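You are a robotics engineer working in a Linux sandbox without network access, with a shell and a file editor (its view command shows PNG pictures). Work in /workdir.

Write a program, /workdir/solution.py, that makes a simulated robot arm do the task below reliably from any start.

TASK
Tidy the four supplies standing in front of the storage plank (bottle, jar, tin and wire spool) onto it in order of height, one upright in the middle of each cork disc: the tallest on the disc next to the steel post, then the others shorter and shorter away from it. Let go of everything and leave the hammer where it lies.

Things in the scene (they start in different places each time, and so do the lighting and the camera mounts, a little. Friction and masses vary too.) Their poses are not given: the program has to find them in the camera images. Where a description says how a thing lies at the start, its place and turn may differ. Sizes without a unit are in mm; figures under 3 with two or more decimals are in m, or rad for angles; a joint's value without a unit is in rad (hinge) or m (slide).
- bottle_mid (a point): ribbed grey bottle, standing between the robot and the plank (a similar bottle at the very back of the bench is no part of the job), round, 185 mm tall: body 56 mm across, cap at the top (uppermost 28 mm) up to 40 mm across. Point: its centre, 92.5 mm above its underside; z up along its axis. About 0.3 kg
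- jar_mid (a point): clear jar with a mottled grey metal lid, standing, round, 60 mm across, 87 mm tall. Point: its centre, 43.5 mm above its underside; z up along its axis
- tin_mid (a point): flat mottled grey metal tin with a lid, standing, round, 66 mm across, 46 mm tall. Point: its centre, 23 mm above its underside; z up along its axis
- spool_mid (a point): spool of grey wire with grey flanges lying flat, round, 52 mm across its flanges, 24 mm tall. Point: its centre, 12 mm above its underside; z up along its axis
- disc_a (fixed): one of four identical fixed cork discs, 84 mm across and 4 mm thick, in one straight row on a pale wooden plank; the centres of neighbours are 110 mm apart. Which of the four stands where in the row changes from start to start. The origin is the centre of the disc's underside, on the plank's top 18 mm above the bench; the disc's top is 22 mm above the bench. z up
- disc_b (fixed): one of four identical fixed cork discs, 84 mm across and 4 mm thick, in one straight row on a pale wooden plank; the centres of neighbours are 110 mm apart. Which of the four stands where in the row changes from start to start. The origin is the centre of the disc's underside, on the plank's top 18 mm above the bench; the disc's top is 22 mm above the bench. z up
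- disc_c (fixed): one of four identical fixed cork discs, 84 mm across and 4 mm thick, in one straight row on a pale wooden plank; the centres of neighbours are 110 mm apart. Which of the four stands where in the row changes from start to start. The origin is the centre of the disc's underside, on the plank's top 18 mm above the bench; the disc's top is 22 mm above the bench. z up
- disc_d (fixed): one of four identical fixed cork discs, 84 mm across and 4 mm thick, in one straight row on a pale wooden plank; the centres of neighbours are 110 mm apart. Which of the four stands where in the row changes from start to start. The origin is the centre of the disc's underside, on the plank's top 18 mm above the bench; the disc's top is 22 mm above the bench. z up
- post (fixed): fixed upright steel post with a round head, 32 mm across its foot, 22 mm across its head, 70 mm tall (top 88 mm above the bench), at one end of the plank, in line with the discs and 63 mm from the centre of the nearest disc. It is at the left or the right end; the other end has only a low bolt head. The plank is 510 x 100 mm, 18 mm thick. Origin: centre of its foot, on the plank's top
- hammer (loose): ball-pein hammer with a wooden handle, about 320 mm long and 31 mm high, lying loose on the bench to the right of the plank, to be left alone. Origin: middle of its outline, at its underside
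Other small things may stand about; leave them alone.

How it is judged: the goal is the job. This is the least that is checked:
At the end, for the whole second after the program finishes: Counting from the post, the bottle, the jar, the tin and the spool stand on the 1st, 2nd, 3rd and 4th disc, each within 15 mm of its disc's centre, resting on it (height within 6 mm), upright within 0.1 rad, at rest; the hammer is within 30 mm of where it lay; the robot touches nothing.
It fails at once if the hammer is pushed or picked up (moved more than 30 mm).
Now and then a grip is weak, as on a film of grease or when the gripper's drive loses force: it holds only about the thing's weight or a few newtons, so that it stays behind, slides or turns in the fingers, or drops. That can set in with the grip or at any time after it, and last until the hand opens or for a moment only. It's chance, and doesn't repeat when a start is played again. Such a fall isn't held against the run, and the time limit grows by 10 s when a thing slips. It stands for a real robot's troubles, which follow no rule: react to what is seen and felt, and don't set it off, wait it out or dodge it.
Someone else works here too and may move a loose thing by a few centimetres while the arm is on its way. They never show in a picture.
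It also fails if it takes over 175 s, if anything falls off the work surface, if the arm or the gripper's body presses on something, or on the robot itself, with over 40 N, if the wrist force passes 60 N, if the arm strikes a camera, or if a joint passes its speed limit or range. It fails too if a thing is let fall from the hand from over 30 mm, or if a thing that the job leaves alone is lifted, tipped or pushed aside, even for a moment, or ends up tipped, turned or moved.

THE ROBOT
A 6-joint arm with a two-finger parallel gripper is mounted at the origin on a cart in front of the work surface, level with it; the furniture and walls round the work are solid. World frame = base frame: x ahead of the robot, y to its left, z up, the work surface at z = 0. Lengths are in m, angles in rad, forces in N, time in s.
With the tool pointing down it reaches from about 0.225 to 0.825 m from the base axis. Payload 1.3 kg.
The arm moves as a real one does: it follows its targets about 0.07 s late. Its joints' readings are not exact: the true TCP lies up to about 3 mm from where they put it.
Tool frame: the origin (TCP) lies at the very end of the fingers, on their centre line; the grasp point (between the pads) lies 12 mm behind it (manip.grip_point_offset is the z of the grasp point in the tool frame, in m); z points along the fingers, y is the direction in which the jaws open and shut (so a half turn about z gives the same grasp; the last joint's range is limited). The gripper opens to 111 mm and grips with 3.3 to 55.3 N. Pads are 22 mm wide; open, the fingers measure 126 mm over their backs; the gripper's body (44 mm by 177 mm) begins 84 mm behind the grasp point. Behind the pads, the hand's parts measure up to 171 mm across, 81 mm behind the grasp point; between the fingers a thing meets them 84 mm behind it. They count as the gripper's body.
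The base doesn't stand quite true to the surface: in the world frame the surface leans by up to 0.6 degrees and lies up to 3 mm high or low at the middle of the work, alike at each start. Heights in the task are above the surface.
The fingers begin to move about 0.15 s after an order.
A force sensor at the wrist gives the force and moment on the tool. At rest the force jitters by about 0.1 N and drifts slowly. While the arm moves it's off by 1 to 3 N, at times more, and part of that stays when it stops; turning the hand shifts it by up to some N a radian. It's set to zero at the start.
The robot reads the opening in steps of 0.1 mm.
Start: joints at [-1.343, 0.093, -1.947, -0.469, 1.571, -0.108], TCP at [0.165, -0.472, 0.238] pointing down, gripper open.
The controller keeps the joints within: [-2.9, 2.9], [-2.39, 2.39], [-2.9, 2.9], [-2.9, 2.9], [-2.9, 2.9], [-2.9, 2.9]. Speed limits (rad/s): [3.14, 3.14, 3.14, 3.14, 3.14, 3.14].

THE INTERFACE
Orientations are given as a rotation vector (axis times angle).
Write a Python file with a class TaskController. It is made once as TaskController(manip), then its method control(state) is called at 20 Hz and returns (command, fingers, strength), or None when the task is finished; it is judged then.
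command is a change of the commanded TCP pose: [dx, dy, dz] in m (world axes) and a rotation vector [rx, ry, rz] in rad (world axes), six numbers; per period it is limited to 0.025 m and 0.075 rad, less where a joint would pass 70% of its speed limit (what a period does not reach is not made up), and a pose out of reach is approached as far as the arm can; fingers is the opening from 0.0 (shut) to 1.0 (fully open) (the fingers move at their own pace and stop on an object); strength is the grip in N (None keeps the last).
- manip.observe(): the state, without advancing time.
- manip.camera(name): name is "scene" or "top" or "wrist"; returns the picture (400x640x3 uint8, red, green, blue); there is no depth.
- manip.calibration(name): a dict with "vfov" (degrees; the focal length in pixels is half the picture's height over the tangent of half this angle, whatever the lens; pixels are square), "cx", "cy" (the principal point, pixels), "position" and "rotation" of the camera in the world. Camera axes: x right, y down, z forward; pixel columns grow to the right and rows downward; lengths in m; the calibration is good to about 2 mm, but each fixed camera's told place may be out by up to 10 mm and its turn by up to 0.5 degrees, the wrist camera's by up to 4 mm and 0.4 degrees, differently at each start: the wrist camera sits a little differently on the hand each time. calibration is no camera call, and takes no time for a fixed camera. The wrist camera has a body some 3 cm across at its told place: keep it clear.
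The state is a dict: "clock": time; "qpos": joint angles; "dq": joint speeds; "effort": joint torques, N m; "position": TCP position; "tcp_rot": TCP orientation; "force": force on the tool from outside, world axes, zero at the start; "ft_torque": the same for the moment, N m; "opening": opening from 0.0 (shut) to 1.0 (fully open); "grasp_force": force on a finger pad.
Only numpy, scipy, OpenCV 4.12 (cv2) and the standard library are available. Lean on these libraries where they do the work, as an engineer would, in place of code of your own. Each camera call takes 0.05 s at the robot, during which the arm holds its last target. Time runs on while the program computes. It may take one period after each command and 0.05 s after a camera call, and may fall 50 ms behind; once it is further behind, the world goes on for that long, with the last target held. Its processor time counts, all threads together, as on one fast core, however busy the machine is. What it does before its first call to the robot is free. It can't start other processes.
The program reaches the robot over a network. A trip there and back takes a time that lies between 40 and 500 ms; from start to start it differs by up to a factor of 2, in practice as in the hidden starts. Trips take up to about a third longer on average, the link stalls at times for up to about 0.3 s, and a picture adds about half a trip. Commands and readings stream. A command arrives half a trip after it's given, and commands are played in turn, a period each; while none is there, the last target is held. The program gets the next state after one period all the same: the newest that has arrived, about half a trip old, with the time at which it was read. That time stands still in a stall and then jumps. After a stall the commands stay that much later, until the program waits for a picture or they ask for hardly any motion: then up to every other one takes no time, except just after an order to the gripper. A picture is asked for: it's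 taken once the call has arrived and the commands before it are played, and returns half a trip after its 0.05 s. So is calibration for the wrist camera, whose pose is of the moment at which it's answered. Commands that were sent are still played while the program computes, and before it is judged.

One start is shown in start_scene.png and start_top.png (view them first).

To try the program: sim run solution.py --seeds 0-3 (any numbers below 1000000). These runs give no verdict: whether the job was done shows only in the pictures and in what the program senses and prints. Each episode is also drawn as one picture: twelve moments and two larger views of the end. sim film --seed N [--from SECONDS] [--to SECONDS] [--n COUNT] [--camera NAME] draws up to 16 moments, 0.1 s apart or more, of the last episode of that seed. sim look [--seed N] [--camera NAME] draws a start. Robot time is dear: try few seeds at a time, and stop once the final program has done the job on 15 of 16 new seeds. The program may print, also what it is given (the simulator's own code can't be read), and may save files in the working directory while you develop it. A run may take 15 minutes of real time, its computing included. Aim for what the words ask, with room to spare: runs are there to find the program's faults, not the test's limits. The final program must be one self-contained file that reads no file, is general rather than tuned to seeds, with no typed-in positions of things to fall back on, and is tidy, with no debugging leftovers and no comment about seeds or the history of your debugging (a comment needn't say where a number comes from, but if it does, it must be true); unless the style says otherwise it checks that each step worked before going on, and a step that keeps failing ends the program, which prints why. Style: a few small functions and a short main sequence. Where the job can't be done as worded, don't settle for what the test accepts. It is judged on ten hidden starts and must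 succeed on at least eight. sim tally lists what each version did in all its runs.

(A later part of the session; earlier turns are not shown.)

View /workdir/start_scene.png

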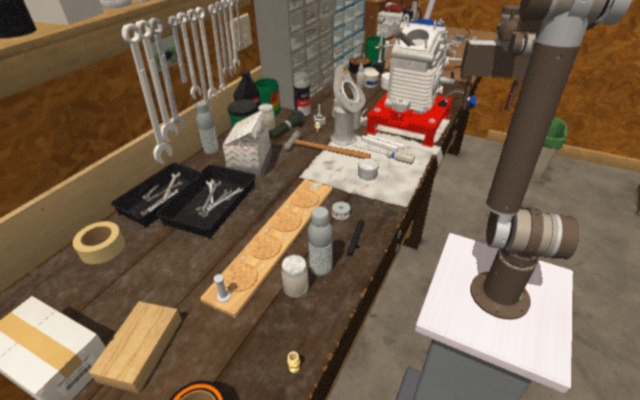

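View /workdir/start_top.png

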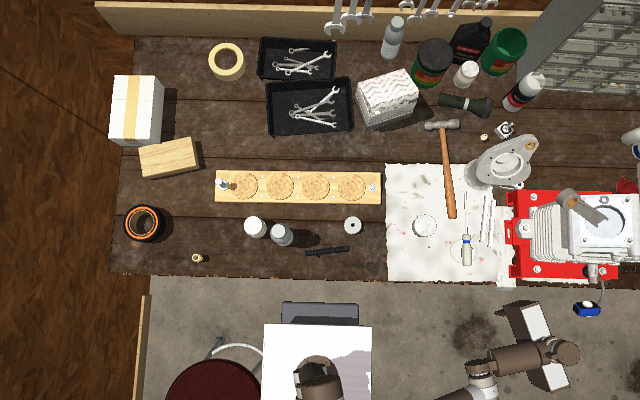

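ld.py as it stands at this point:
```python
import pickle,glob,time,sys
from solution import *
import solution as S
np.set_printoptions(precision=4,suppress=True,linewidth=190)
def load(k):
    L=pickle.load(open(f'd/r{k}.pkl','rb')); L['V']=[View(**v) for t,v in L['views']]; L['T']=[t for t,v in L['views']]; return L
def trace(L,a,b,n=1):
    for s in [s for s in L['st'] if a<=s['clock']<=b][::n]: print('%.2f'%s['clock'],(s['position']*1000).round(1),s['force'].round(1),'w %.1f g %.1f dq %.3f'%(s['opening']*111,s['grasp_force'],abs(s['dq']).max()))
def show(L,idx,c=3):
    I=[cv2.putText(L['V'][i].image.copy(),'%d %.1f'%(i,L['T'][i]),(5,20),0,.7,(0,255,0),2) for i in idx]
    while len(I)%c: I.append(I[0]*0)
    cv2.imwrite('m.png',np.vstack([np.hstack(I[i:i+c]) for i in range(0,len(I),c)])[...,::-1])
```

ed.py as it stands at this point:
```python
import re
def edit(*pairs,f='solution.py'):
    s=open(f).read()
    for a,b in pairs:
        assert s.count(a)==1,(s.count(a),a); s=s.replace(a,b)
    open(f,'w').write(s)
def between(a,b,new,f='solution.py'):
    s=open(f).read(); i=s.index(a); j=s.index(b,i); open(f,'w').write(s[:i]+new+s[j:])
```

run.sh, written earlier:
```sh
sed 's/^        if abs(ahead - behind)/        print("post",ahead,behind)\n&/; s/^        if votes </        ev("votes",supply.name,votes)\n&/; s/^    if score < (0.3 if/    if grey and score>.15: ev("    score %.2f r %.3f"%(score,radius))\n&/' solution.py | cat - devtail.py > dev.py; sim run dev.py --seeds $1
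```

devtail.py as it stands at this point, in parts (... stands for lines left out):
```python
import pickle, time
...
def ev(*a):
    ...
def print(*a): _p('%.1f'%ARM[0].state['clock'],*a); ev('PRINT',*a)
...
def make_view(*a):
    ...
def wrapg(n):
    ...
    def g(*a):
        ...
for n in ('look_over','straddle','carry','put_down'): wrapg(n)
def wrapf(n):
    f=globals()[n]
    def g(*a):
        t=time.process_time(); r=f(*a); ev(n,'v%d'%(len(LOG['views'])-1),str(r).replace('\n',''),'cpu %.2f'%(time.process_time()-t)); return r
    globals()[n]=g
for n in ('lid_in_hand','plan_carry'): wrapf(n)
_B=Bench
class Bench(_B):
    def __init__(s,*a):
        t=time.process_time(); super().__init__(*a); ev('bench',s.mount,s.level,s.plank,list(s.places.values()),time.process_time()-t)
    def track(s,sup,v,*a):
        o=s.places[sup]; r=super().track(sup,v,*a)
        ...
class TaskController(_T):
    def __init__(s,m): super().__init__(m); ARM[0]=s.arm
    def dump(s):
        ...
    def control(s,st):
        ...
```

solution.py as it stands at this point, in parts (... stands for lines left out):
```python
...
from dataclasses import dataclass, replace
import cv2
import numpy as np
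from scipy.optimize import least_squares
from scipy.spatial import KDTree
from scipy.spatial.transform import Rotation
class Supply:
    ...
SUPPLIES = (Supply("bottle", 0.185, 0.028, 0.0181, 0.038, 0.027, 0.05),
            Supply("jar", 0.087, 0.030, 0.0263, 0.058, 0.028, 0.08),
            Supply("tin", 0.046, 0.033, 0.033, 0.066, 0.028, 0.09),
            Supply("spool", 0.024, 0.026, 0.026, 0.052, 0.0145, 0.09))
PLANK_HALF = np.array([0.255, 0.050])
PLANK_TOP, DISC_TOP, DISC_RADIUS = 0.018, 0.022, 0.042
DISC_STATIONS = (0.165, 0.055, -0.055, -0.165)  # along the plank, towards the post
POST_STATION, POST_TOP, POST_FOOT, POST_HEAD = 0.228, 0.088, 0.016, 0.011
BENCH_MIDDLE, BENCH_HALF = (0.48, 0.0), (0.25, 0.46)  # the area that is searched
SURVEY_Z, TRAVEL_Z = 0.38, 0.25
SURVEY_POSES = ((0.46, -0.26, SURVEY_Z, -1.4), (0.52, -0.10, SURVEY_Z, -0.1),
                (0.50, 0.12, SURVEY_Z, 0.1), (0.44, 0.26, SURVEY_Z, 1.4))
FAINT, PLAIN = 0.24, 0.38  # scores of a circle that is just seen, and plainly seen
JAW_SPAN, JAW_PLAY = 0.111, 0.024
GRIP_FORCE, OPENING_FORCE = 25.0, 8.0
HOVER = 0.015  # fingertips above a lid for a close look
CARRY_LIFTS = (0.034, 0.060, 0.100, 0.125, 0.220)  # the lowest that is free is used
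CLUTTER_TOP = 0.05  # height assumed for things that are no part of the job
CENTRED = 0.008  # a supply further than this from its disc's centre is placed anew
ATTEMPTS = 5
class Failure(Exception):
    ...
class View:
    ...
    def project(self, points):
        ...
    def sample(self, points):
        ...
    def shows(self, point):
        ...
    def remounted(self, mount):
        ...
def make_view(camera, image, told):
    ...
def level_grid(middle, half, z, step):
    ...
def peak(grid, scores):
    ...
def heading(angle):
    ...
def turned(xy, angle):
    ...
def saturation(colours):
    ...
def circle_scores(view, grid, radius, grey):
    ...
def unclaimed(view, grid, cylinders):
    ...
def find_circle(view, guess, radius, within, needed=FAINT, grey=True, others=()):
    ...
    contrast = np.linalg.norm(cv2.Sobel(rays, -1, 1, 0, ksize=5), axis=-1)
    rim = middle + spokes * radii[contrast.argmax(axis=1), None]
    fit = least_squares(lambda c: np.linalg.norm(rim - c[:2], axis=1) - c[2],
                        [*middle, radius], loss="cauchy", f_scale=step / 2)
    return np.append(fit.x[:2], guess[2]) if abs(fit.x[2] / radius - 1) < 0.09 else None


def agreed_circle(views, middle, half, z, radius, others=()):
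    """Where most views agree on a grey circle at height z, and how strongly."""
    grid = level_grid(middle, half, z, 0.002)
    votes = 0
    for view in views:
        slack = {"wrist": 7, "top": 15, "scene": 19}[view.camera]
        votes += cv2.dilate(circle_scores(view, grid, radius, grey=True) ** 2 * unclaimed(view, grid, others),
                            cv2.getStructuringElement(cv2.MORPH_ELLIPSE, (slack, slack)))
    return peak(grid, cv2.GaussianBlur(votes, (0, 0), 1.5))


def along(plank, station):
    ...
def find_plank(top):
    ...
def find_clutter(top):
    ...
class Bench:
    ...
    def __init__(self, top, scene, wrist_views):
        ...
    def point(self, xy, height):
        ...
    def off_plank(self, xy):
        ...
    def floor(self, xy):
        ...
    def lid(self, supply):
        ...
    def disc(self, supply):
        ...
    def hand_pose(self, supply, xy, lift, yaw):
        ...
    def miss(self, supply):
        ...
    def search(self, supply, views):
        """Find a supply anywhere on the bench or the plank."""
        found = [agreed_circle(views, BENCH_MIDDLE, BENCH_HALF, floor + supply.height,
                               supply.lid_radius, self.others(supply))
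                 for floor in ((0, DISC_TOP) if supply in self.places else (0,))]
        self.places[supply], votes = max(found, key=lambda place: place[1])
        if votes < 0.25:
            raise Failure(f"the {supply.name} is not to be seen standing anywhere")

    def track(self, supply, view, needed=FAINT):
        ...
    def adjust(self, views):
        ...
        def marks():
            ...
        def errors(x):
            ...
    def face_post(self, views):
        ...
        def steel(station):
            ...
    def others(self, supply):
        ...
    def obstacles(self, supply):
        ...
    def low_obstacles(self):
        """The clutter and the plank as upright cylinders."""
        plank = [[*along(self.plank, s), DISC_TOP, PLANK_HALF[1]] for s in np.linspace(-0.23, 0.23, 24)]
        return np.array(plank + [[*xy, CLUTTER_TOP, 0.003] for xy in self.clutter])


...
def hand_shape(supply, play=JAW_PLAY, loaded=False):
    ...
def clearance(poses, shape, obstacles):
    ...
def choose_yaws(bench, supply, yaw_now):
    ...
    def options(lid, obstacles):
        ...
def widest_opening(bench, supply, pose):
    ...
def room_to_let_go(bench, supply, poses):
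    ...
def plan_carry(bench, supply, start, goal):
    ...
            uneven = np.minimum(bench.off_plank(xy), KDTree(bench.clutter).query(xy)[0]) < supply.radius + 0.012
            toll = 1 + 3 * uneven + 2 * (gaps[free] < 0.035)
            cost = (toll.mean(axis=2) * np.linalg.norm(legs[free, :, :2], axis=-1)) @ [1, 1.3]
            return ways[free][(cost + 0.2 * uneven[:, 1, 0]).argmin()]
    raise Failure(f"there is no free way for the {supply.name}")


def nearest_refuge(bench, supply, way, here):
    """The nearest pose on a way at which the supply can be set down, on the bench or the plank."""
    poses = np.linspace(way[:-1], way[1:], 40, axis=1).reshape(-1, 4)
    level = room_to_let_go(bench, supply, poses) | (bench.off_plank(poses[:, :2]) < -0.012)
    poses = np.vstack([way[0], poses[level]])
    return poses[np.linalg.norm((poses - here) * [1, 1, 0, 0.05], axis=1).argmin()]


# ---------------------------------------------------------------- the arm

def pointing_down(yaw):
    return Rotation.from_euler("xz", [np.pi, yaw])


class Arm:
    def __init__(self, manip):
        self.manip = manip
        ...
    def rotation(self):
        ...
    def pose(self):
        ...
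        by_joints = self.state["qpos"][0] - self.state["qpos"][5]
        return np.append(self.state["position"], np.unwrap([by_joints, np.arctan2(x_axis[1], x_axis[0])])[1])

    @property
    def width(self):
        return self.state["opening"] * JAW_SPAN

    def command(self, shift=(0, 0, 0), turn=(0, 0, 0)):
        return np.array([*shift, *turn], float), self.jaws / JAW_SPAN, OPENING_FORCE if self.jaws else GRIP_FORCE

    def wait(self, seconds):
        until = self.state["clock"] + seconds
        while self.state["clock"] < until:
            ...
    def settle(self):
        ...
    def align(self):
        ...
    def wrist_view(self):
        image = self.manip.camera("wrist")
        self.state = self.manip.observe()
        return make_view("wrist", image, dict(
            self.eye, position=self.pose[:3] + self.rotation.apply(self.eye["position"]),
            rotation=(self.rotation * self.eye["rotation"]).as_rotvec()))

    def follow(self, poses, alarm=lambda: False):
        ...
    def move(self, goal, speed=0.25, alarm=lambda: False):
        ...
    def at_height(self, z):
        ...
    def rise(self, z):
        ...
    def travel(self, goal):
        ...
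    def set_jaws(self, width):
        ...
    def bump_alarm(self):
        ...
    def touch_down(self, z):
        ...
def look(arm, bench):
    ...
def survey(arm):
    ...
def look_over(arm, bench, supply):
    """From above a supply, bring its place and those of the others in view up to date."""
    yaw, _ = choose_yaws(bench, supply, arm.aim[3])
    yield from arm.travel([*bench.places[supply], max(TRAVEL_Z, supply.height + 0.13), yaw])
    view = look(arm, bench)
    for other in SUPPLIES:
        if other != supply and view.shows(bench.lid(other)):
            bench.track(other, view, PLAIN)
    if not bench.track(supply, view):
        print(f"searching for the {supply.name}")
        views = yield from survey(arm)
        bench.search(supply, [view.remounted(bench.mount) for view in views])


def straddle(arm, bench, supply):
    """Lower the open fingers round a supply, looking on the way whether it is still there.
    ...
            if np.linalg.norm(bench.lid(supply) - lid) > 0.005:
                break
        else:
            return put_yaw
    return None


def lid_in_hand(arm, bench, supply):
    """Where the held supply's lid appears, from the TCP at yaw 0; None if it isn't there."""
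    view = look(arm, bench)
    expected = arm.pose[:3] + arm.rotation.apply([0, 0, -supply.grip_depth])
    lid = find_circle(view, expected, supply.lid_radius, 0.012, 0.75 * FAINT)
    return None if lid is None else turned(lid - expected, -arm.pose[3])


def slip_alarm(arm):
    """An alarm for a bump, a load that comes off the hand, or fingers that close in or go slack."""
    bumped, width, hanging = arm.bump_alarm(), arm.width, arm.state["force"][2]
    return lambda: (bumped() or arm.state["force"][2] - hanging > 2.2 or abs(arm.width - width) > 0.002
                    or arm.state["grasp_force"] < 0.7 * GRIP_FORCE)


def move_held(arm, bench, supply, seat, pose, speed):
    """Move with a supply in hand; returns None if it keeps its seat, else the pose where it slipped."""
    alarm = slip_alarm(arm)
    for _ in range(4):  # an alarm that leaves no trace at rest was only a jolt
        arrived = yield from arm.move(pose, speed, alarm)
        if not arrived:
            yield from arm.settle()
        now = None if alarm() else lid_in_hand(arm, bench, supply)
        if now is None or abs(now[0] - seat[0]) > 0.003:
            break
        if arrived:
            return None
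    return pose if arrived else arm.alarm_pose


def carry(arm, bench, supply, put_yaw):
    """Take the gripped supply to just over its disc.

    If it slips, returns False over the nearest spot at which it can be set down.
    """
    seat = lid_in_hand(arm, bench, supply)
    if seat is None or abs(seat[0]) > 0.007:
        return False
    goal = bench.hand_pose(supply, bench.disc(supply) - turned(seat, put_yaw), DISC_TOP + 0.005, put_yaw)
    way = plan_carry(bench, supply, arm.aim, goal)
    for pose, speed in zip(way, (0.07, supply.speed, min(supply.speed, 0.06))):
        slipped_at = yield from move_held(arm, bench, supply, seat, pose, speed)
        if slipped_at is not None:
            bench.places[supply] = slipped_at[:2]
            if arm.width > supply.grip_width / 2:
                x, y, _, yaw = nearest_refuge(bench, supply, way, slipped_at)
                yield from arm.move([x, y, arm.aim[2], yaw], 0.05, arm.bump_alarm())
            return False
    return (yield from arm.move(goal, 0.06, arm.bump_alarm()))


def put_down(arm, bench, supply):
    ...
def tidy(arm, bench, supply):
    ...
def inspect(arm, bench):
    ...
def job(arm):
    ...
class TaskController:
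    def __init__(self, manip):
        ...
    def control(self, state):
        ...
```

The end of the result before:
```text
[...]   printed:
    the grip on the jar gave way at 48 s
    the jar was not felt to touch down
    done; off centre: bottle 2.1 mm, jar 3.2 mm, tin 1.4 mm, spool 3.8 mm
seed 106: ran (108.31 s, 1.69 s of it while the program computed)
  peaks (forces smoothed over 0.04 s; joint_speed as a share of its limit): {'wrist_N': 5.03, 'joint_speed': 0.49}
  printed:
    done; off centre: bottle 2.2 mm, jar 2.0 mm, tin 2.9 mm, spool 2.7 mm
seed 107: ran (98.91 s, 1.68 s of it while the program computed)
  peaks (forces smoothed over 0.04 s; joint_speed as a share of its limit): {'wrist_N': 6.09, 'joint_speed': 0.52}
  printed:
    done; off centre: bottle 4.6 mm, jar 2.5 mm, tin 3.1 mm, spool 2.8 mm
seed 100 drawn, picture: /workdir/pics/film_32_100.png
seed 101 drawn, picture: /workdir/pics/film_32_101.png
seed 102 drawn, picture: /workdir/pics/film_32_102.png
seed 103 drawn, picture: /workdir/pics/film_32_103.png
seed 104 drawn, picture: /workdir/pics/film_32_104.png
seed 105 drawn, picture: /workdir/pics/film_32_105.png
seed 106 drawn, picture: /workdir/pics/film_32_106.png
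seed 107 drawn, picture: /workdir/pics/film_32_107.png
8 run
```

```bash
cd /workdir; sim film --seed 103 --from 28.5 --to 31.5 --n 16 --camera wrist; sim film --seed 104 --from 54 --to 60 --n 16 --camera wrist; cp pics/part_*_103.png a.png; cp pics/part_*_104.png b.png
```

View /workdir/a.png

View /workdir/b.png

View /workdir/pics/film_32_103.png

```text
picture: /workdir/pics/part_2_103.png
picture: /workdir/pics/part_3_104.png
```

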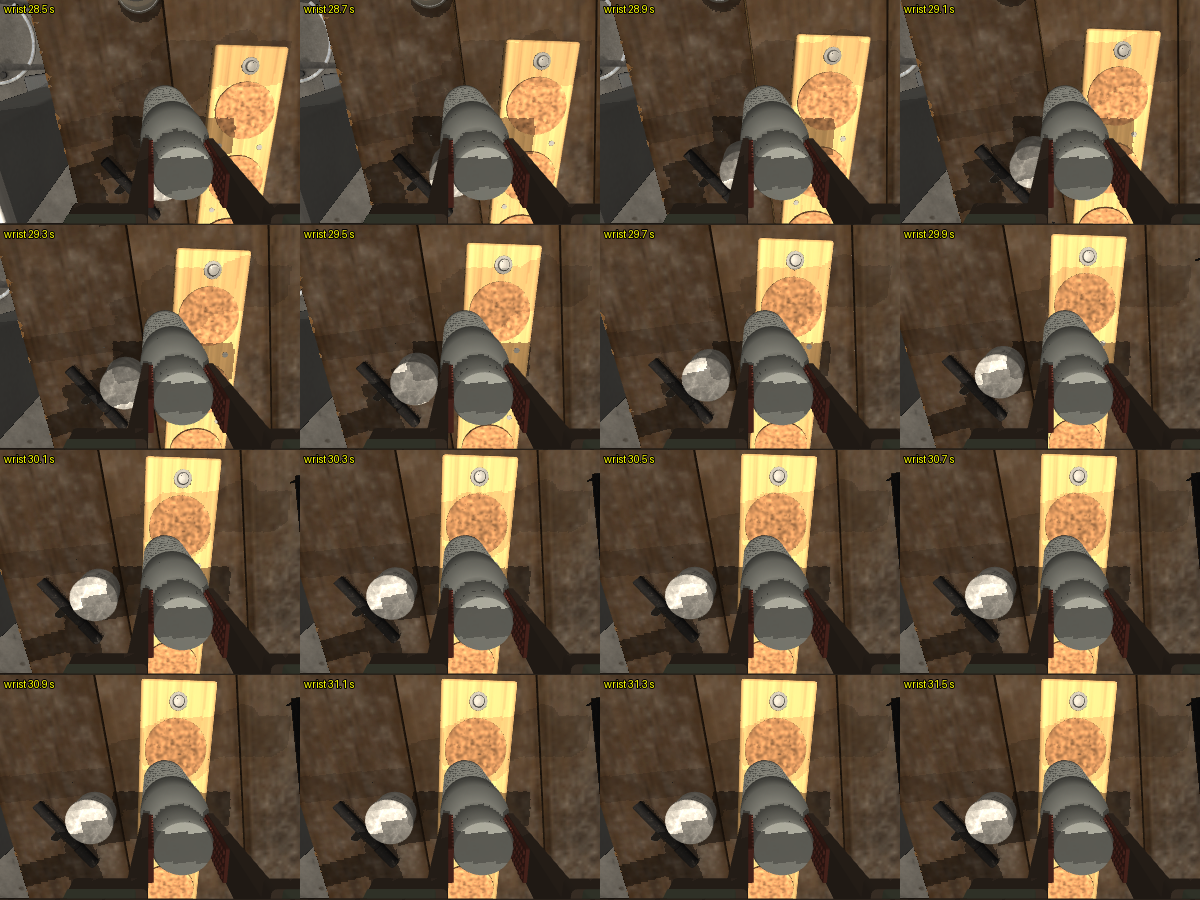

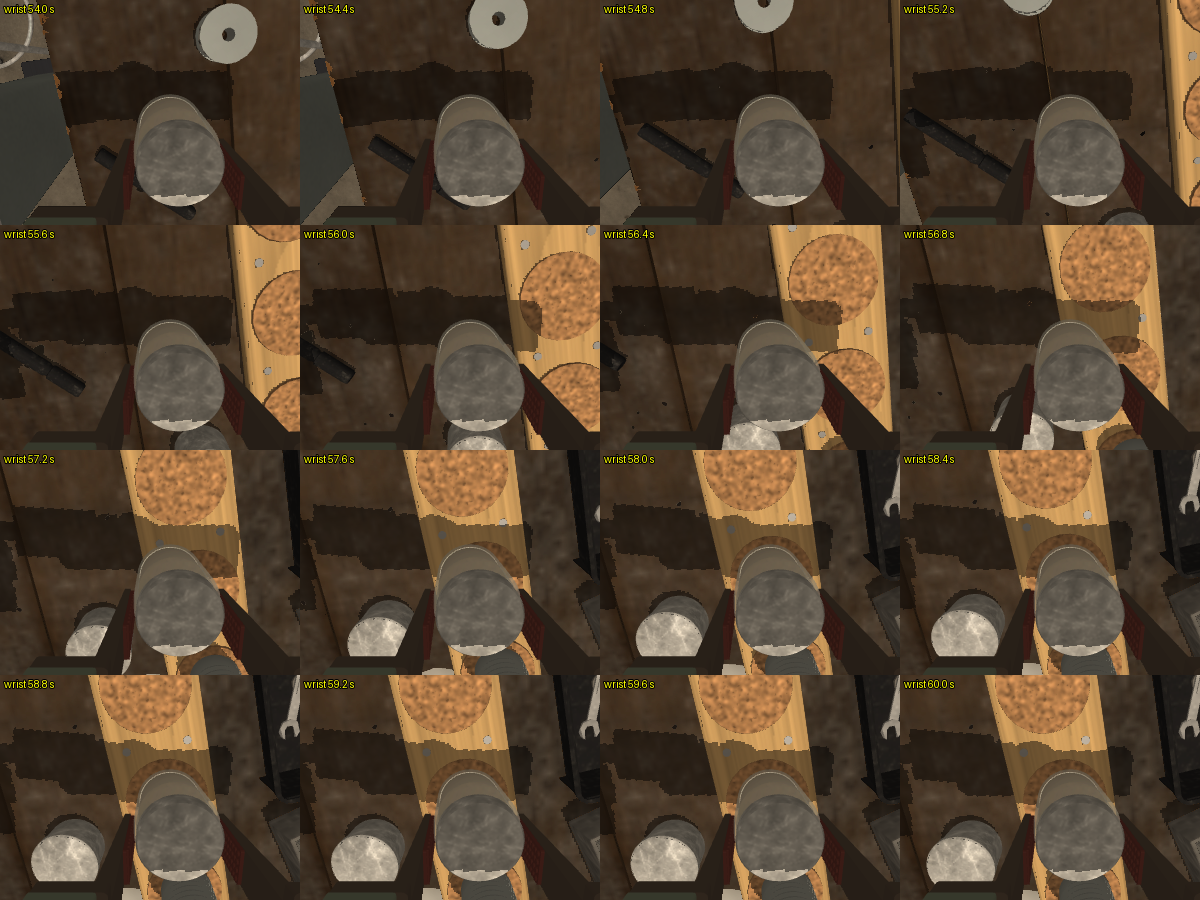

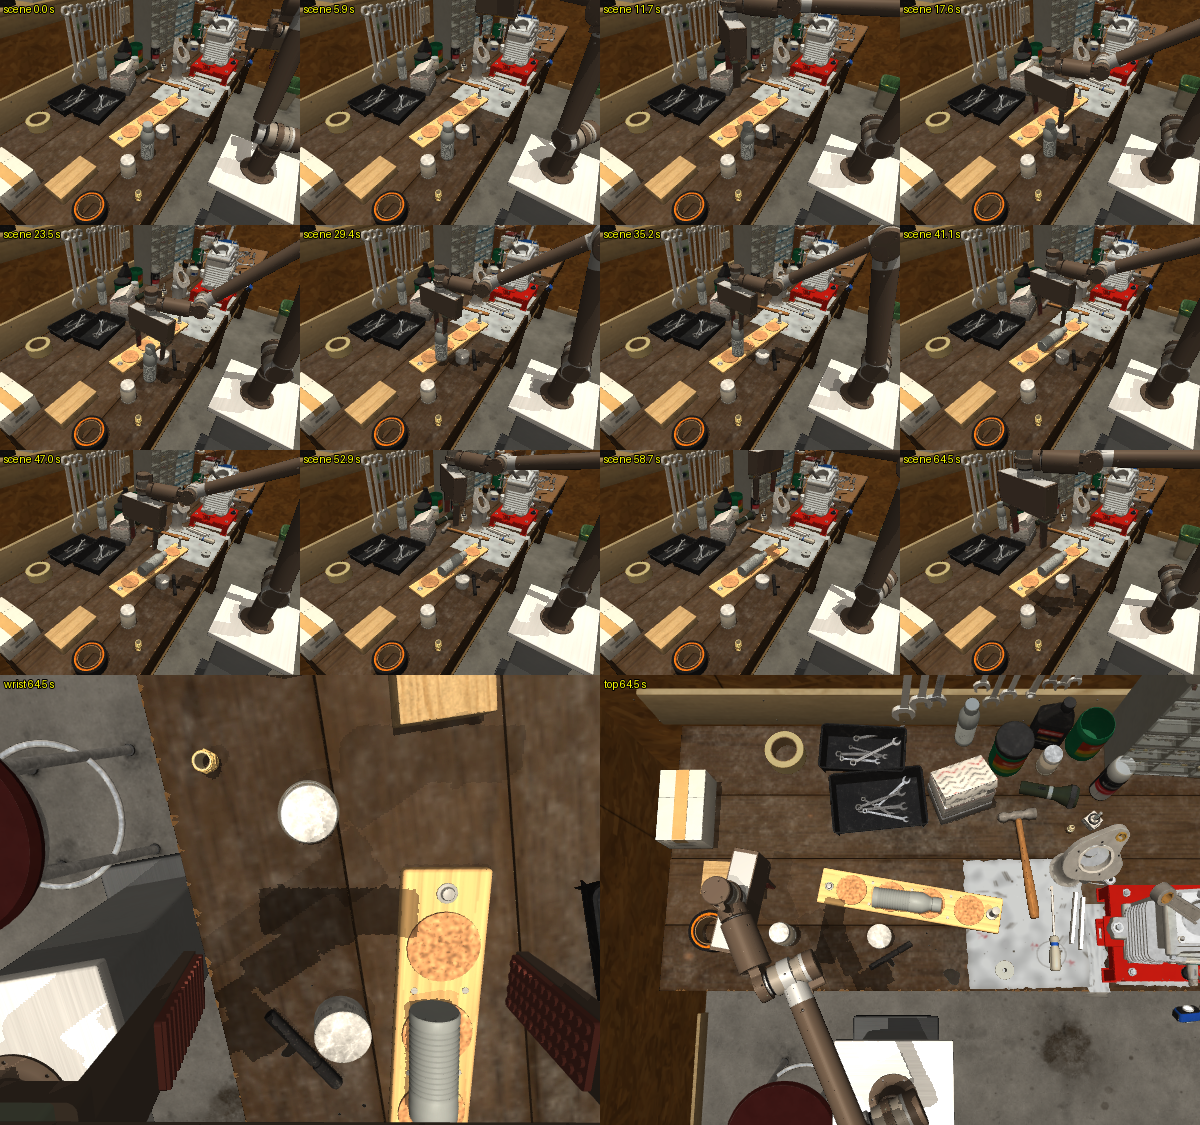

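```bash
cd /workdir; rm pics/part*; sim film --seed 103 --from 33.5 --to 41 --n 16 --camera wrist; cp pics/part_*_103.png a.png; mv d/r* old; sh run.sh 103-104; grep -B1 lid_in_hand d/r*.txt | grep -v '^--' | paste - - | awk '{print $1,$3,$5,$8,$9,$10,$11}'
```

View /workdir/a.png

```text
picture: /workdir/pics/part_0_103.png
seed 103: ran (119.17 s, 1.84 s of it while the program computed)
  peaks (forces smoothed over 0.04 s; joint_speed as a share of its limit): {'wrist_N': 7.39, 'joint_speed': 0.53}; upsets: ['bottle was moved 18 mm at 17.0 s']
  printed:
    12.9 post 0.05 0.975
    18.1 moved bottle [ -1. -19.] v7
    117.7 done; off centre: bottle 4.8 mm, jar 1.0 mm, tin 2.4 mm, spool 3.5 mm
    log 95244
seed 104: ran (107.88 s, 1.88 s of it while the program computed)
  peaks (forces smoothed over 0.04 s; joint_speed as a share of its limit): {'wrist_N': 5.88, 'joint_speed': 0.37}
  printed:
    11.5 post 0.025 0.875
    59.1 the grip on the jar gave way at 59 s
    106.4 done; off centre: bottle 3.5 mm, jar 5.1 mm, tin 4.4 mm, spool 6.2 mm
    log 87318
seed 103 drawn, picture: /workdir/pics/film_34_103.png
seed 104 drawn, picture: /workdir/pics/film_34_104.png
2 run
d/r87318.txt-19.4 0.42 0.018 v9 [-0.0006 0.0006] cpu
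d/r87318.txt-20.9 0.46 0.018 v10 [-0.0005 0.0007] cpu
d/r87318.txt-28.4 0.47 0.018 v11 [-0.0005 0.0007] cpu
d/r87318.txt-35.5 0.46 0.018 v12 [-0.0004 0.0007] cpu
d/r87318.txt-48.7 0.37 0.026 v17 [-0.0014 -0.0002] cpu
d/r87318.txt-50.2 0.37 0.026 v18 [-0.0013 -0.0002] cpu
d/r87318.txt-52.0 0.36 0.026 v19 [-0.0013 -0.0002] cpu
d/r87318.txt-58.7 0.33 0.026 v20 [0.0038 0.0013] cpu
d/r87318.txt-72.9 0.61 0.033 v25 [-0.0007 0.0011] cpu
d/r87318.txt-74.1 0.59 0.033 v26 [-0.0007 0.0011] cpu
d/r87318.txt-77.0 0.59 0.033 v27 [-0.0007 0.0011] cpu
d/r87318.txt-79.7 0.57 0.033 v28 [-0.0007 0.0011] cpu
d/r87318.txt-92.4 0.44 0.026 v33 [-0.001 0.0006] cpu
d/r87318.txt-93.7 0.44 0.026 v34 [-0.001 0.0006] cpu
d/r87318.txt-95.1 0.44 0.026 v35 [-0.001 0.0006] cpu
d/r87318.txt-98.0 0.45 0.026 v36 [-0.0008 0.0006] cpu
d/r95244.txt-25.5 0.44 0.018 v10 [-0.0002 -0.0006] cpu
d/r95244.txt-27.2 0.51 0.018 v11 [-0.0004 -0.0003] cpu
d/r95244.txt-30.9 0.48 0.018 v12 [-0.0003 -0.0003] cpu
d/r95244.txt-37.6 0.47 0.018 v13 [-0.0005 -0.0003] cpu
d/r95244.txt-52.6 0.41 0.026 v18 [-0.0007 0.0006] cpu
d/r95244.txt-54.1 0.44 0.026 v19 [-0.0008 0.0013] cpu
d/r95244.txt-59.0 0.41 0.026 v20 [-0.0008 0.0013] cpu
d/r95244.txt-61.7 0.37 0.026 v21 [-0.0008 0.0012] cpu
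d/r95244.txt-76.8 0.51 0.033 v26 [-0.0005 0.0003] cpu
d/r95244.txt-78.3 0.52 0.033 v27 [-0.0005 0.0003] cpu
d/r95244.txt-79.8 0.51 0.033 v28 [-0.0005 0.0003] cpu
d/r95244.txt-82.7 0.50 0.033 v29 [-0.0005 0.0003] cpu
d/r95244.txt-97.9 0.43 0.026 v34 [-0.0007 0.0002] cpu
d/r95244.txt-99.3 0.41 0.026 v35 [-0.0007 0.0002] cpu
d/r95244.txt-105.5 0.50 0.026 v36 [-0.0007 0.0001] cpu
d/r95244.txt-108.1 0.46 0.026 v37 [-0.0007 0.0002] cpu
```

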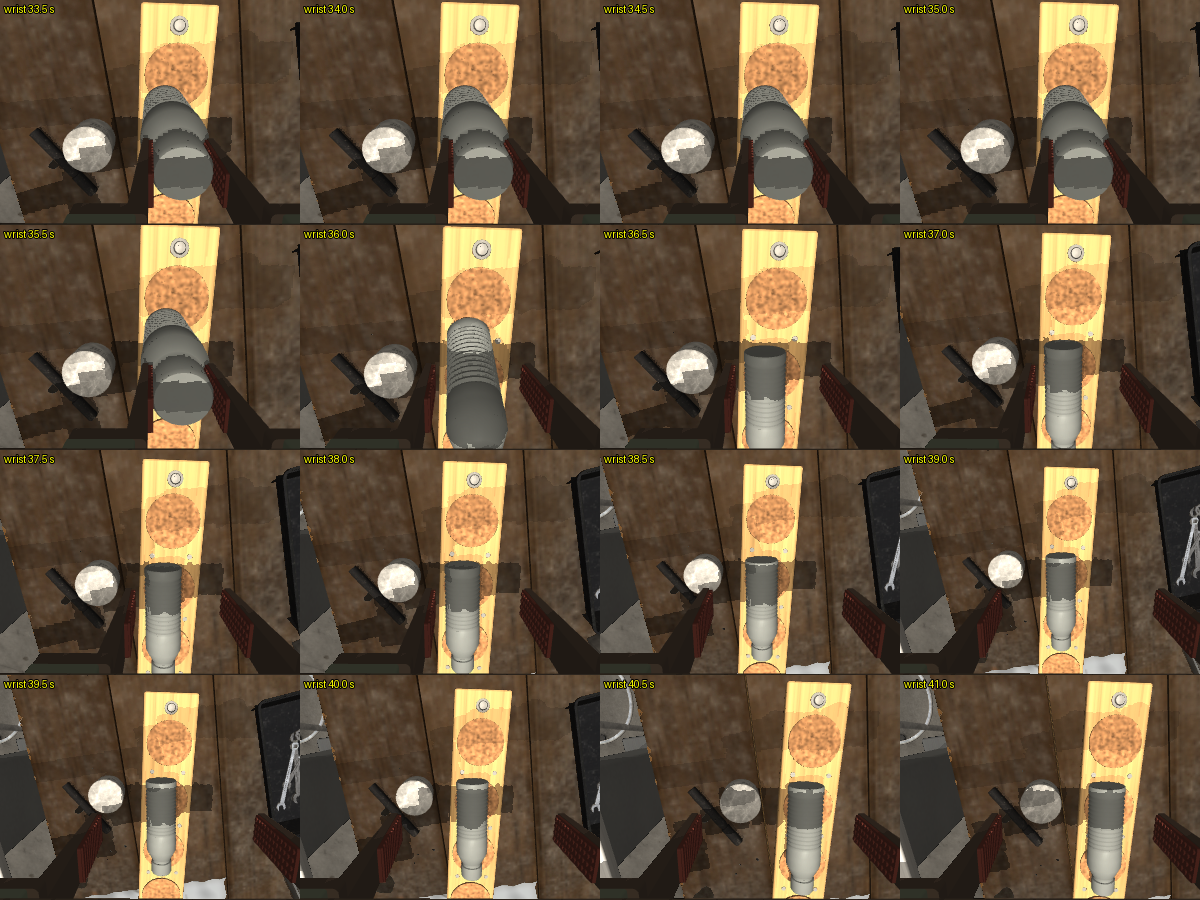

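```bash
cd /workdir; cp old/r{11119,12441,22554,52153,71494,98654,69981,22414}.* d/; cat > t6.py <<'E'
from ld import *
import re
R={}
for f in [f[3:8] for f in sorted(glob.glob('d/r*.pkl'))]:
    L=load(f); V=L['V']; b=Bench(V[0],V[1],V[2:6]); seat=None
    for e in L['ev']:
        w=e.split()
        if w[1] in('straddle','grip'): s=[x for x in SUPPLIES if x.name==w[2]][0]; seat=None; d=s.grip_depth+(0 if f in('87318','95244') else {'jar':.004,'spool':.0025}.get(s.name,0))
        if w[1]=='lid_in_hand' and w[3]!='None':
            v=V[int(w[2][1:])]; t=float(w[0]); st=[x for x in L['st'] if x['clock']>=t-.06][0]; r=Rotation.from_rotvec(st['tcp_rot'])
            if seat is None:
                v0=v.remounted(b.mount); p=st['position']+r.apply([0,0,-d]); seat=find_circle(v0,p,s.lid_radius,.012,.1); continue
            v=replace(v0,image=v.image); o=[]
            for dz in (0,.003,.006,.009,.012,.018):
                q=seat+[0,0,dz]; g=level_grid(q[:2],.045,q[2],.001); o.append((circle_scores(v,g,s.lid_radius,True)*(np.linalg.norm(g-q,axis=-1)<.0011)).max())
            R.setdefault(s.name,[]).append(o)
for k,o in R.items(): o=np.array(o); print(k,len(o),'\n',o.min(0),'\n',np.median(o,0),'\n',o.max(0))
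E
python3 t6.py
```

```text
bottle 30 
 [0.3338 0.3544 0.146  0.0838 0.0357 0.0329] 
 [0.486  0.4693 0.2148 0.1338 0.1271 0.0809] 
 [0.5714 0.5733 0.3462 0.2669 0.3206 0.2159]
jar 30 
 [0.3128 0.2842 0.1145 0.0522 0.043  0.002 ] 
 [0.4427 0.4206 0.1955 0.1695 0.1187 0.0825] 
 [0.6135 0.5815 0.3746 0.2455 0.2284 0.1705]
tin 31 
 [0.2721 0.3008 0.2007 0.1202 0.0754 0.0232] 
 [0.5478 0.5197 0.2854 0.1969 0.1463 0.0768] 
 [0.6388 0.6114 0.3662 0.2662 0.2147 0.127 ]
spool 30 
 [0.3155 0.3618 0.1968 0.1033 0.0596 0.0311] 
 [0.4699 0.4487 0.255  0.1618 0.121  0.0959] 
 [0.563  0.6144 0.3269 0.2609 0.2284 0.2095]
```

```bash
cd /workdir; python3 - <<'E'
from ed import *
between("def nearest_refuge","\n\n# ---------------------------------------------------------------- the arm",'''def nearest_refuge(bench, supply, way, here):
    """The nearest pose over level ground for the supply: free bench on the way, or a free disc."""
    poses = np.linspace(way[:-1], way[1:], 40, axis=1).reshape(-1, 4)
    discs = np.array([bench.hand_pose(supply, bench.disc(s), DISC_TOP, here[3]) for s in SUPPLIES])
    free = clearance(discs, hand_shape(supply, loaded=True), bench.obstacles(supply)) > 0.01
    poses = np.vstack([way[0], poses[room_to_let_go(bench, supply, poses)], discs[free]])
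    return poses[np.linalg.norm((poses - here) * [1, 1, 0, 0.05], axis=1).argmin()]
''')
between("def lid_in_hand","def slip_alarm",'''def find_seat(arm, view, supply):
    """The centre of the held supply's lid in the tool frame; None if it isn't well between the pads."""
    expected = arm.to_world([0, 0, -supply.grip_depth])
    lid = find_circle(view, expected, supply.lid_radius, 0.006, 0.75 * FAINT)
    return None if lid is None else arm.rotation.inv().apply(lid - arm.pose[:3])


def seat_score(arm, view, supply, seat):
    """How plainly the supply's lid is seen at its seat in the hand."""
    lid = arm.to_world(seat)
    grid = level_grid(lid[:2], supply.lid_radius + 0.008, lid[2], 0.001)
    at_seat = np.linalg.norm(grid - lid, axis=-1) < 0.0012
    return circle_scores(view, grid, supply.lid_radius, grey=True)[at_seat].max()


''')
edit(("def move_held(arm, bench, supply, seat, pose, speed):","def move_held(arm, pose, speed, seated):"),
('''        now = None if alarm() else lid_in_hand(arm, bench, supply)
        if now is None or abs(now[0] - seat[0]) > 0.003:
''','''        if alarm() or not seated():
'''),
('''    seat = lid_in_hand(arm, bench, supply)
    if seat is None or abs(seat[0]) > 0.007:
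        return False
    goal = bench.hand_pose(supply, bench.disc(supply) - turned(seat, put_yaw), DISC_TOP + 0.005, put_yaw)
''','''    view = look(arm, bench)
    seat = find_seat(arm, view, supply)
    if seat is None:
        return False
    first_score = seat_score(arm, view, supply, seat)

    def seated():
        return seat_score(arm, look(arm, bench), supply, seat) > 0.55 * first_score

    offset = pointing_down(put_yaw).apply(seat)[:2]
    goal = bench.hand_pose(supply, bench.disc(supply) - offset, DISC_TOP + 0.005, put_yaw)
'''),
("move_held(arm, bench, supply, seat, pose, speed)\n","move_held(arm, pose, speed, seated)\n"),
('''    def command(self''','''    def to_world(self, point):
        return self.state["position"] + self.rotation.apply(point)

    def command(self'''),
('''position=self.pose[:3] + self.rotation.apply(self.eye["position"]),''','''position=self.to_world(self.eye["position"]),'''),
("along(self.plank, s), DISC_TOP, PLANK_HALF[1]]","along(self.plank, s), PLANK_TOP, PLANK_HALF[1]]"),
('''        return np.array([*shift, *turn], float), self.jaws / JAW_SPAN, OPENING_FORCE if self.jaws else GRIP_FORCE''','''        strength = OPENING_FORCE if self.jaws else GRIP_FORCE
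        return np.array([*shift, *turn], float), self.jaws / JAW_SPAN, strength'''),
("def agreed_circle(views, middle, half, z, radius, others=()):","def agreed_circle(views, z, radius, others):"),
("level_grid(middle, half, z, 0.002)","level_grid(BENCH_MIDDLE, BENCH_HALF, z, 0.002)"),
('''agreed_circle(views, BENCH_MIDDLE, BENCH_HALF, floor + supply.height,
                               supply.lid_radius,''','''agreed_circle(views, floor + supply.height, supply.lid_radius,'''),
('"scene": 19}[view.camera]','"scene": 19}[view.camera]  # grid cells, for calibration error'))
edit(("'lid_in_hand',","'find_seat','seat_score',"),f='devtail.py')
E
sim run solution.py --seeds 200-207
```

```text
seed 200: ran (102.48 s, 1.64 s of it while the program computed)
  peaks (forces smoothed over 0.04 s; joint_speed as a share of its limit): {'wrist_N': 6.13, 'joint_speed': 0.36}
  printed:
    done; off centre: bottle 2.9 mm, jar 1.9 mm, tin 1.7 mm, spool 3.4 mm
seed 201: ran (99.05 s, 1.75 s of it while the program computed)
  peaks (forces smoothed over 0.04 s; joint_speed as a share of its limit): {'wrist_N': 5.24, 'joint_speed': 0.53}
  printed:
    done; off centre: bottle 3.5 mm, jar 2.4 mm, tin 1.9 mm, spool 1.6 mm
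seed 202: ran (103.11 s, 1.66 s of it while the program computed)
  peaks (forces smoothed over 0.04 s; joint_speed as a share of its limit): {'wrist_N': 5.71, 'joint_speed': 0.33}
  printed:
    done; off centre: bottle 4.3 mm, jar 3.7 mm, tin 1.5 mm, spool 3.0 mm
seed 203: ran (113.3 s, 1.77 s of it while the program computed)
  peaks (forces smoothed over 0.04 s; joint_speed as a share of its limit): {'wrist_N': 4.56, 'joint_speed': 0.35}; upsets: ['bottle was moved 23 mm at 18.5 s']
  printed:
    done; off centre: bottle 2.5 mm, jar 3.1 mm, tin 3.6 mm, spool 4.1 mm
seed 204: ran (105.5 s, 1.76 s of it while the program computed)
  peaks (forces smoothed over 0.04 s; joint_speed as a share of its limit): {'wrist_N': 5.06, 'joint_speed': 0.32}
  printed:
    done; off centre: bottle 1.9 mm, jar 1.3 mm, tin 1.5 mm, spool 1.1 mm
seed 205: ran (109.38 s, 1.79 s of it while the program computed)
  peaks (forces smoothed over 0.04 s; joint_speed as a share of its limit): {'wrist_N': 5.23, 'joint_speed': 0.52}; upsets: ['bottle was moved 21 mm at 15.5 s']
  printed:
    the grip on the tin gave way at 60 s
    the tin was not felt to touch down
    done; off centre: bottle 4.0 mm, jar 3.9 mm, tin 2.9 mm, spool 3.2 mm
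seed 206: ran (110.22 s, 1.76 s of it while the program computed)
  peaks (forces smoothed over 0.04 s; joint_speed as a share of its limit): {'wrist_N': 5.81, 'joint_speed': 0.33}; upsets: ['bottle was moved 22 mm at 18.5 s']
  printed:
    done; off centre: bottle 3.7 mm, jar 2.4 mm, tin 1.7 mm, spool 2.9 mm
seed 207: ran (115.01 s, 1.73 s of it while the program computed)
  peaks (forces smoothed over 0.04 s; joint_speed as a share of its limit): {'wrist_N': 5.08, 'joint_speed': 0.53}; upsets: ['bottle was moved 16 mm at 17.1 s']
  printed:
    done; off centre: bottle 3.2 mm, jar 2.4 mm, tin 2.5 mm, spool 3.0 mm
seed 200 drawn, picture: /workdir/pics/film_42_200.png
seed 201 drawn, picture: /workdir/pics/film_42_201.png
seed 202 drawn, picture: /workdir/pics/film_42_202.png
seed 203 drawn, picture: /workdir/pics/film_42_203.png
seed 204 drawn, picture: /workdir/pics/film_42_204.png
seed 205 drawn, picture: /workdir/pics/film_42_205.png
seed 206 drawn, picture: /workdir/pics/film_42_206.png
seed 207 drawn, picture: /workdir/pics/film_42_207.png
8 run
```

```bash
cd /workdir; sim run solution.py --seeds 208-215; python3 -c "
import cv2,glob,numpy as np
I=[cv2.imread(glob.glob(f'pics/film_*_{s}.png')[0]) for s in range(200,216)]
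I=[np.hstack([i[690:960,:600],i[740:1010,690:1090]]) for i in I]
cv2.imwrite('m.png',np.vstack([np.hstack(I[i:i+2]) for i in range(0,16,2)]))"; sim tally
```

View /workdir/m.png

```text
seed 208: ran (98.01 s, 1.74 s of it while the program computed)
  peaks (forces smoothed over 0.04 s; joint_speed as a share of its limit): {'wrist_N': 6.29, 'joint_speed': 0.33}
  printed:
    done; off centre: bottle 1.1 mm, jar 2.3 mm, tin 2.7 mm, spool 5.0 mm
seed 209: ran (112.07 s, 1.77 s of it while the program computed)
  peaks (forces smoothed over 0.04 s; joint_speed as a share of its limit): {'wrist_N': 7.51, 'joint_speed': 0.34}
  printed:
    done; off centre: bottle 2.4 mm, jar 2.6 mm, tin 4.1 mm, spool 4.1 mm
seed 210: ran (105.75 s, 1.69 s of it while the program computed)
  peaks (forces smoothed over 0.04 s; joint_speed as a share of its limit): {'wrist_N': 6.39, 'joint_speed': 0.4}; upsets: ['bottle was moved 23 mm at 17.3 s']
  printed:
    done; off centre: bottle 2.3 mm, jar 2.8 mm, tin 2.7 mm, spool 3.5 mm
seed 211: ran (102.68 s, 1.68 s of it while the program computed)
  peaks (forces smoothed over 0.04 s; joint_speed as a share of its limit): {'wrist_N': 6.48, 'joint_speed': 0.33}; upsets: ['bottle was moved 22 mm at 15.2 s']
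  printed:
    done; off centre: bottle 0.5 mm, jar 1.0 mm, tin 2.4 mm, spool 1.1 mm
seed 212: ran (101.46 s, 1.79 s of it while the program computed)
  peaks (forces smoothed over 0.04 s; joint_speed as a share of its limit): {'wrist_N': 5.34, 'joint_speed': 0.34}
  printed:
    done; off centre: bottle 3.8 mm, jar 2.4 mm, tin 2.4 mm, spool 3.6 mm
seed 213: ran (121.02 s, 1.87 s of it while the program computed)
  peaks (forces smoothed over 0.04 s; joint_speed as a share of its limit): {'wrist_N': 10.28, 'joint_speed': 0.42}
  printed:
    the grip on the jar gave way at 42 s
    the grip on the spool gave way at 92 s
    the spool was not felt to touch down
    done; off centre: bottle 1.4 mm, jar 1.9 mm, tin 0.9 mm, spool 0.9 mm
seed 214: ran (113.23 s, 1.75 s of it while the program computed)
  peaks (forces smoothed over 0.04 s; joint_speed as a share of its limit): {'wrist_N': 5.89, 'joint_speed': 0.48}; upsets: ['bottle was moved 24 mm at 18.2 s']
  printed:
    done; off centre: bottle 3.8 mm, jar 3.3 mm, tin 2.2 mm, spool 1.1 mm
seed 215: ran (122.25 s, 1.79 s of it while the program computed)
  peaks (forces smoothed over 0.04 s; joint_speed as a share of its limit): {'wrist_N': 6.25, 'joint_speed': 0.49}; upsets: ['bottle was moved 25 mm at 17.2 s']
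  printed:
    the grip on the tin gave way at 68 s
    the tin was not felt to touch down
    done; off centre: bottle 1.4 mm, jar 0.8 mm, tin 0.7 mm, spool 0.4 mm
seed 208 drawn, picture: /workdir/pics/film_50_208.png
seed 209 drawn, picture: /workdir/pics/film_50_209.png
seed 210 drawn, picture: /workdir/pics/film_50_210.png
seed 211 drawn, picture: /workdir/pics/film_50_211.png
seed 212 drawn, picture: /workdir/pics/film_50_212.png
seed 213 drawn, picture: /workdir/pics/film_50_213.png
seed 214 drawn, picture: /workdir/pics/film_50_214.png
seed 215 drawn, picture: /workdir/pics/film_50_215.png
8 run
version 1, probe.py: 1 runs, on seeds 0; peak wrist force 2 N, highest fall 0 mm, largest shift of a thing to be left alone 0 mm
version 2, probe.py: 6 runs, on seeds 0-5; peak wrist force 4 N, highest fall 0 mm, largest shift of a thing to be left alone 0 mm
version 3, dev.py: 2 runs, on seeds 0-1; peak wrist force 61 N, highest fall 0 mm, largest shift of a thing to be left alone 0 mm
version 4, dev.py: 4 runs, on seeds 0-3; peak wrist force 20 N, highest fall 0 mm, largest shift of a thing to be left alone 0 mm
version 5, dev.py: 7 runs, on seeds 2,4-9; peak wrist force 17 N, highest fall 0 mm, largest shift of a thing to be left alone 0 mm
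version 6, dev.py: 2 runs, on seeds 0,7; peak wrist force 44 N, highest fall 20 mm, largest shift of a thing to be left alone 0 mm
version 7, dev.py: 2 runs, on seeds 0,7; peak wrist force 15 N, highest fall 20 mm, largest shift of a thing to be left alone 0 mm
version 8, solution.py: 8 runs, on seeds 100-107; peak wrist force 7 N, highest fall 1 mm, largest shift of a thing to be left alone 0 mm
version 9, dev.py: 2 runs, on seeds 103-104; peak wrist force 7 N, highest fall 0 mm, largest shift of a thing to be left alone 0 mm
version 10, solution.py as it stands: 16 runs, on seeds 200-215; peak wrist force 10 N, highest fall 0 mm, largest shift of a thing to be left alone 0 mm
```

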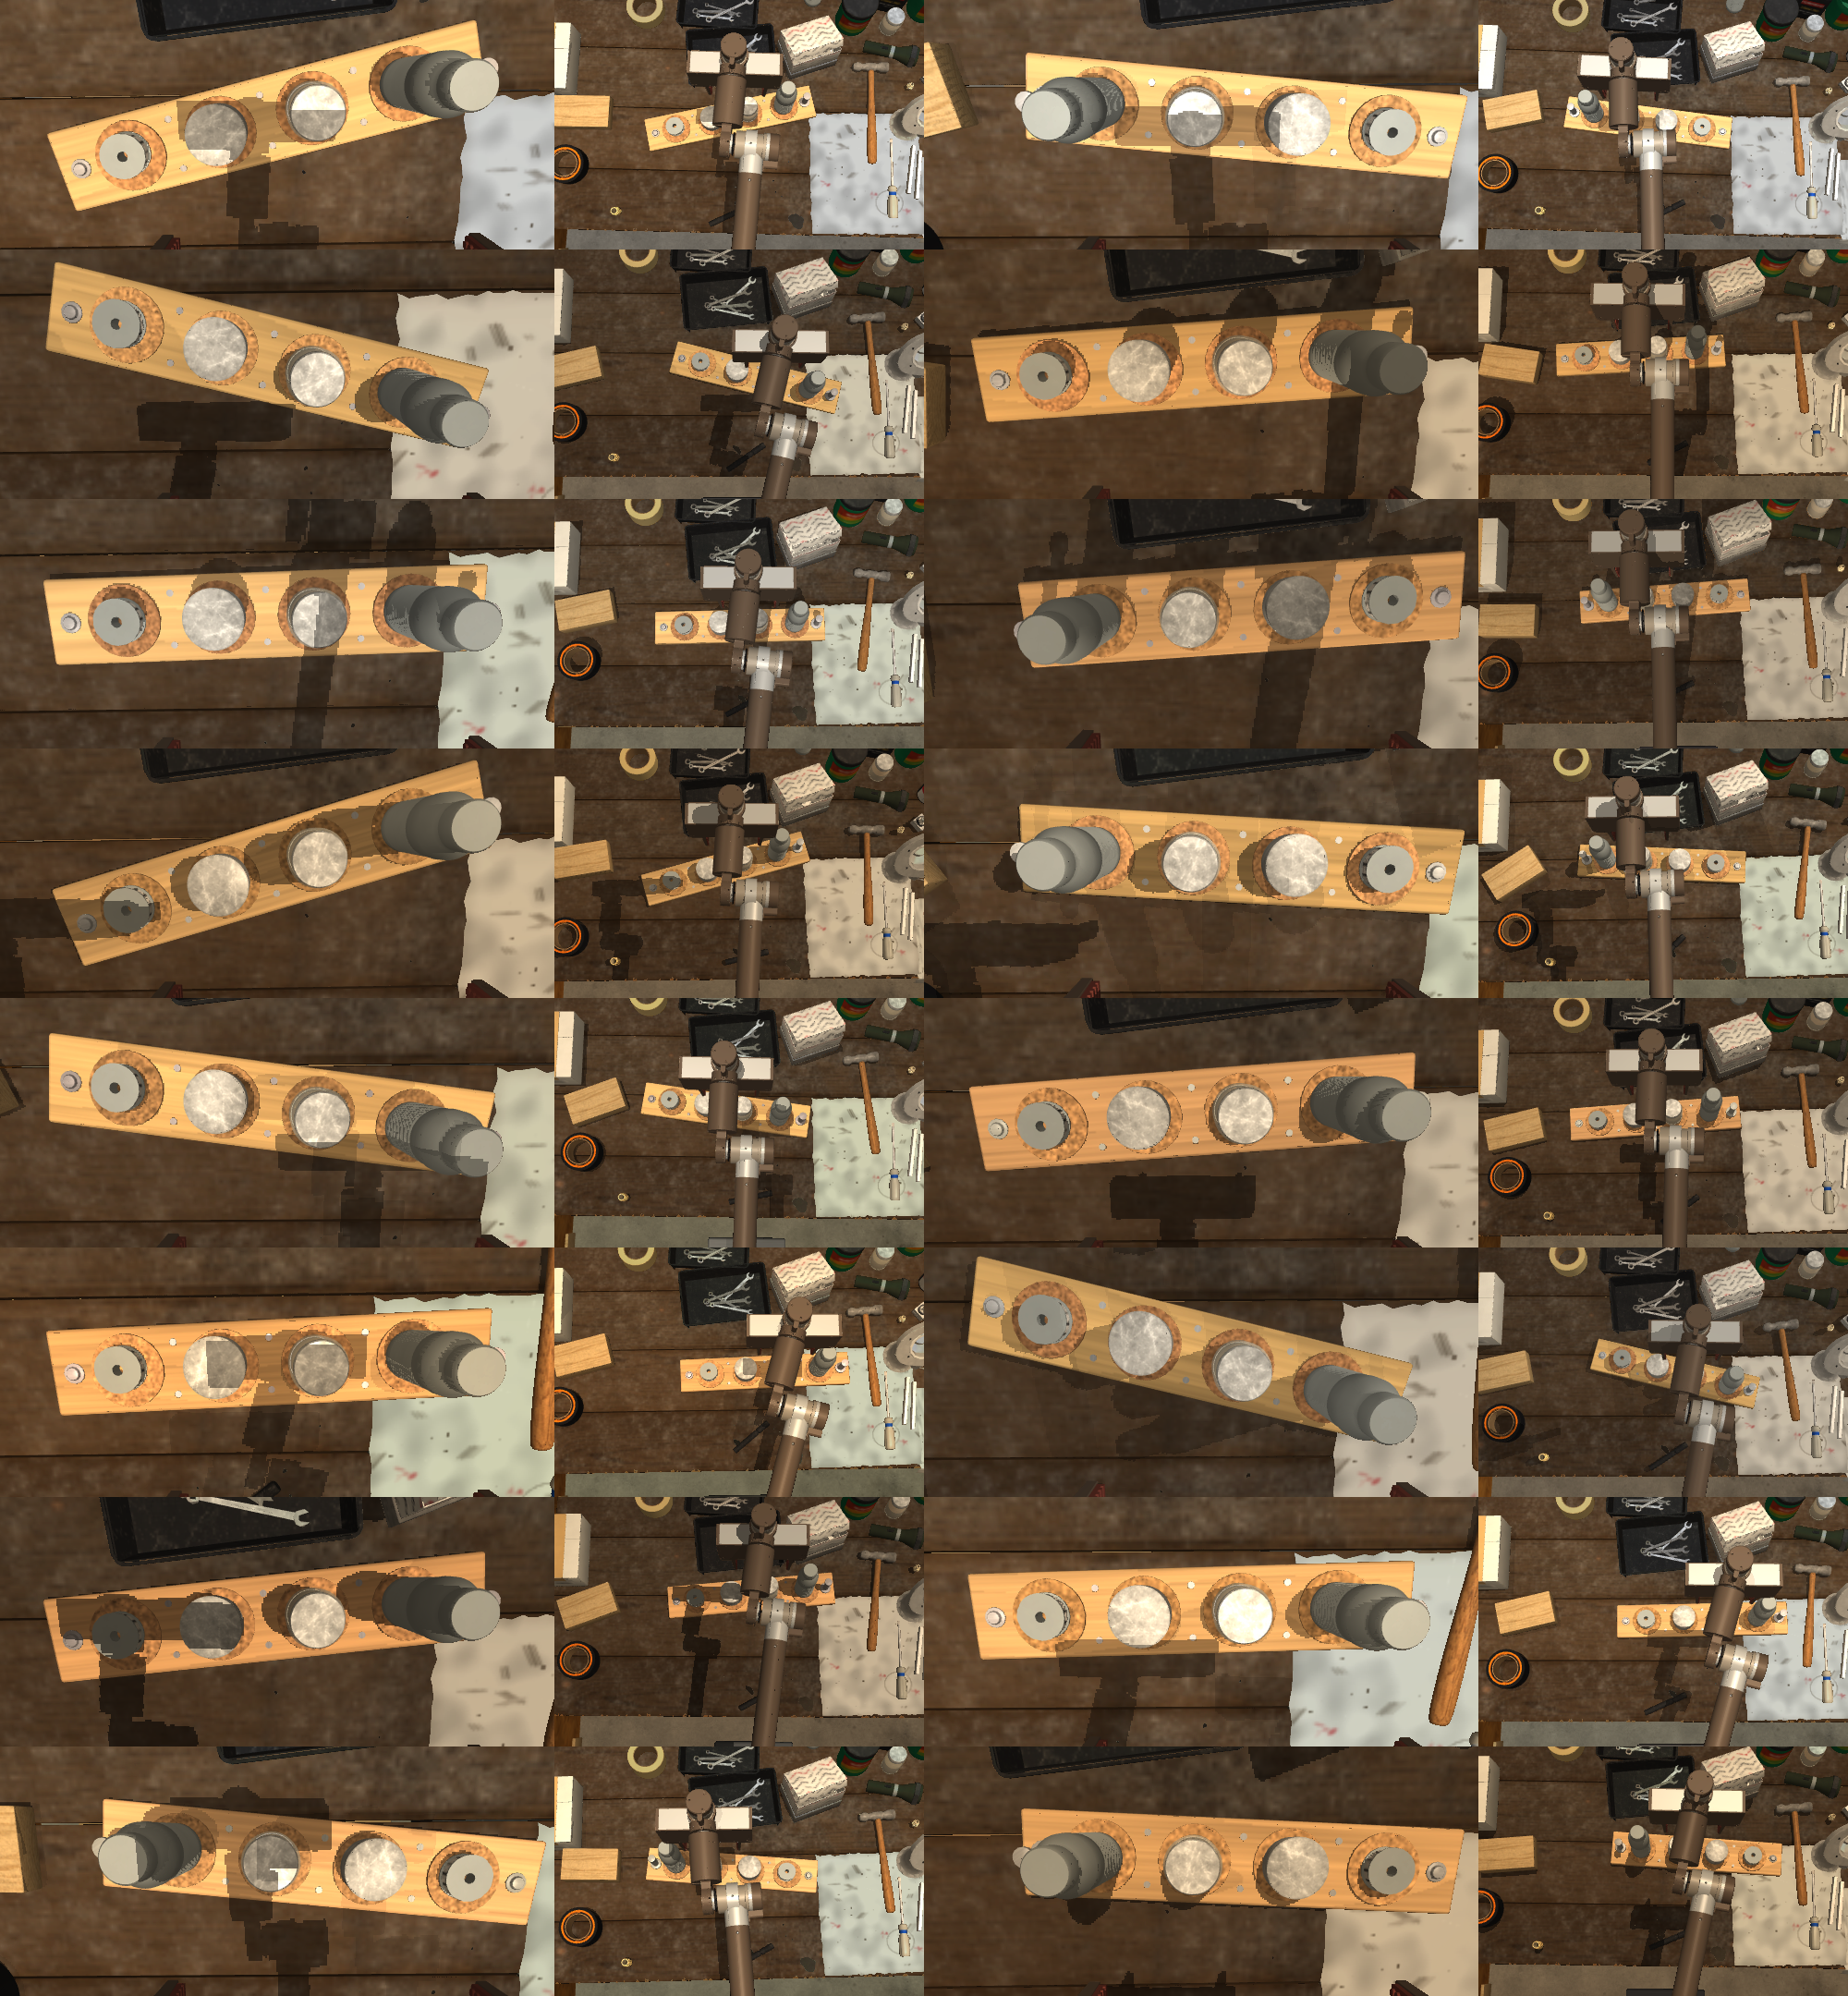

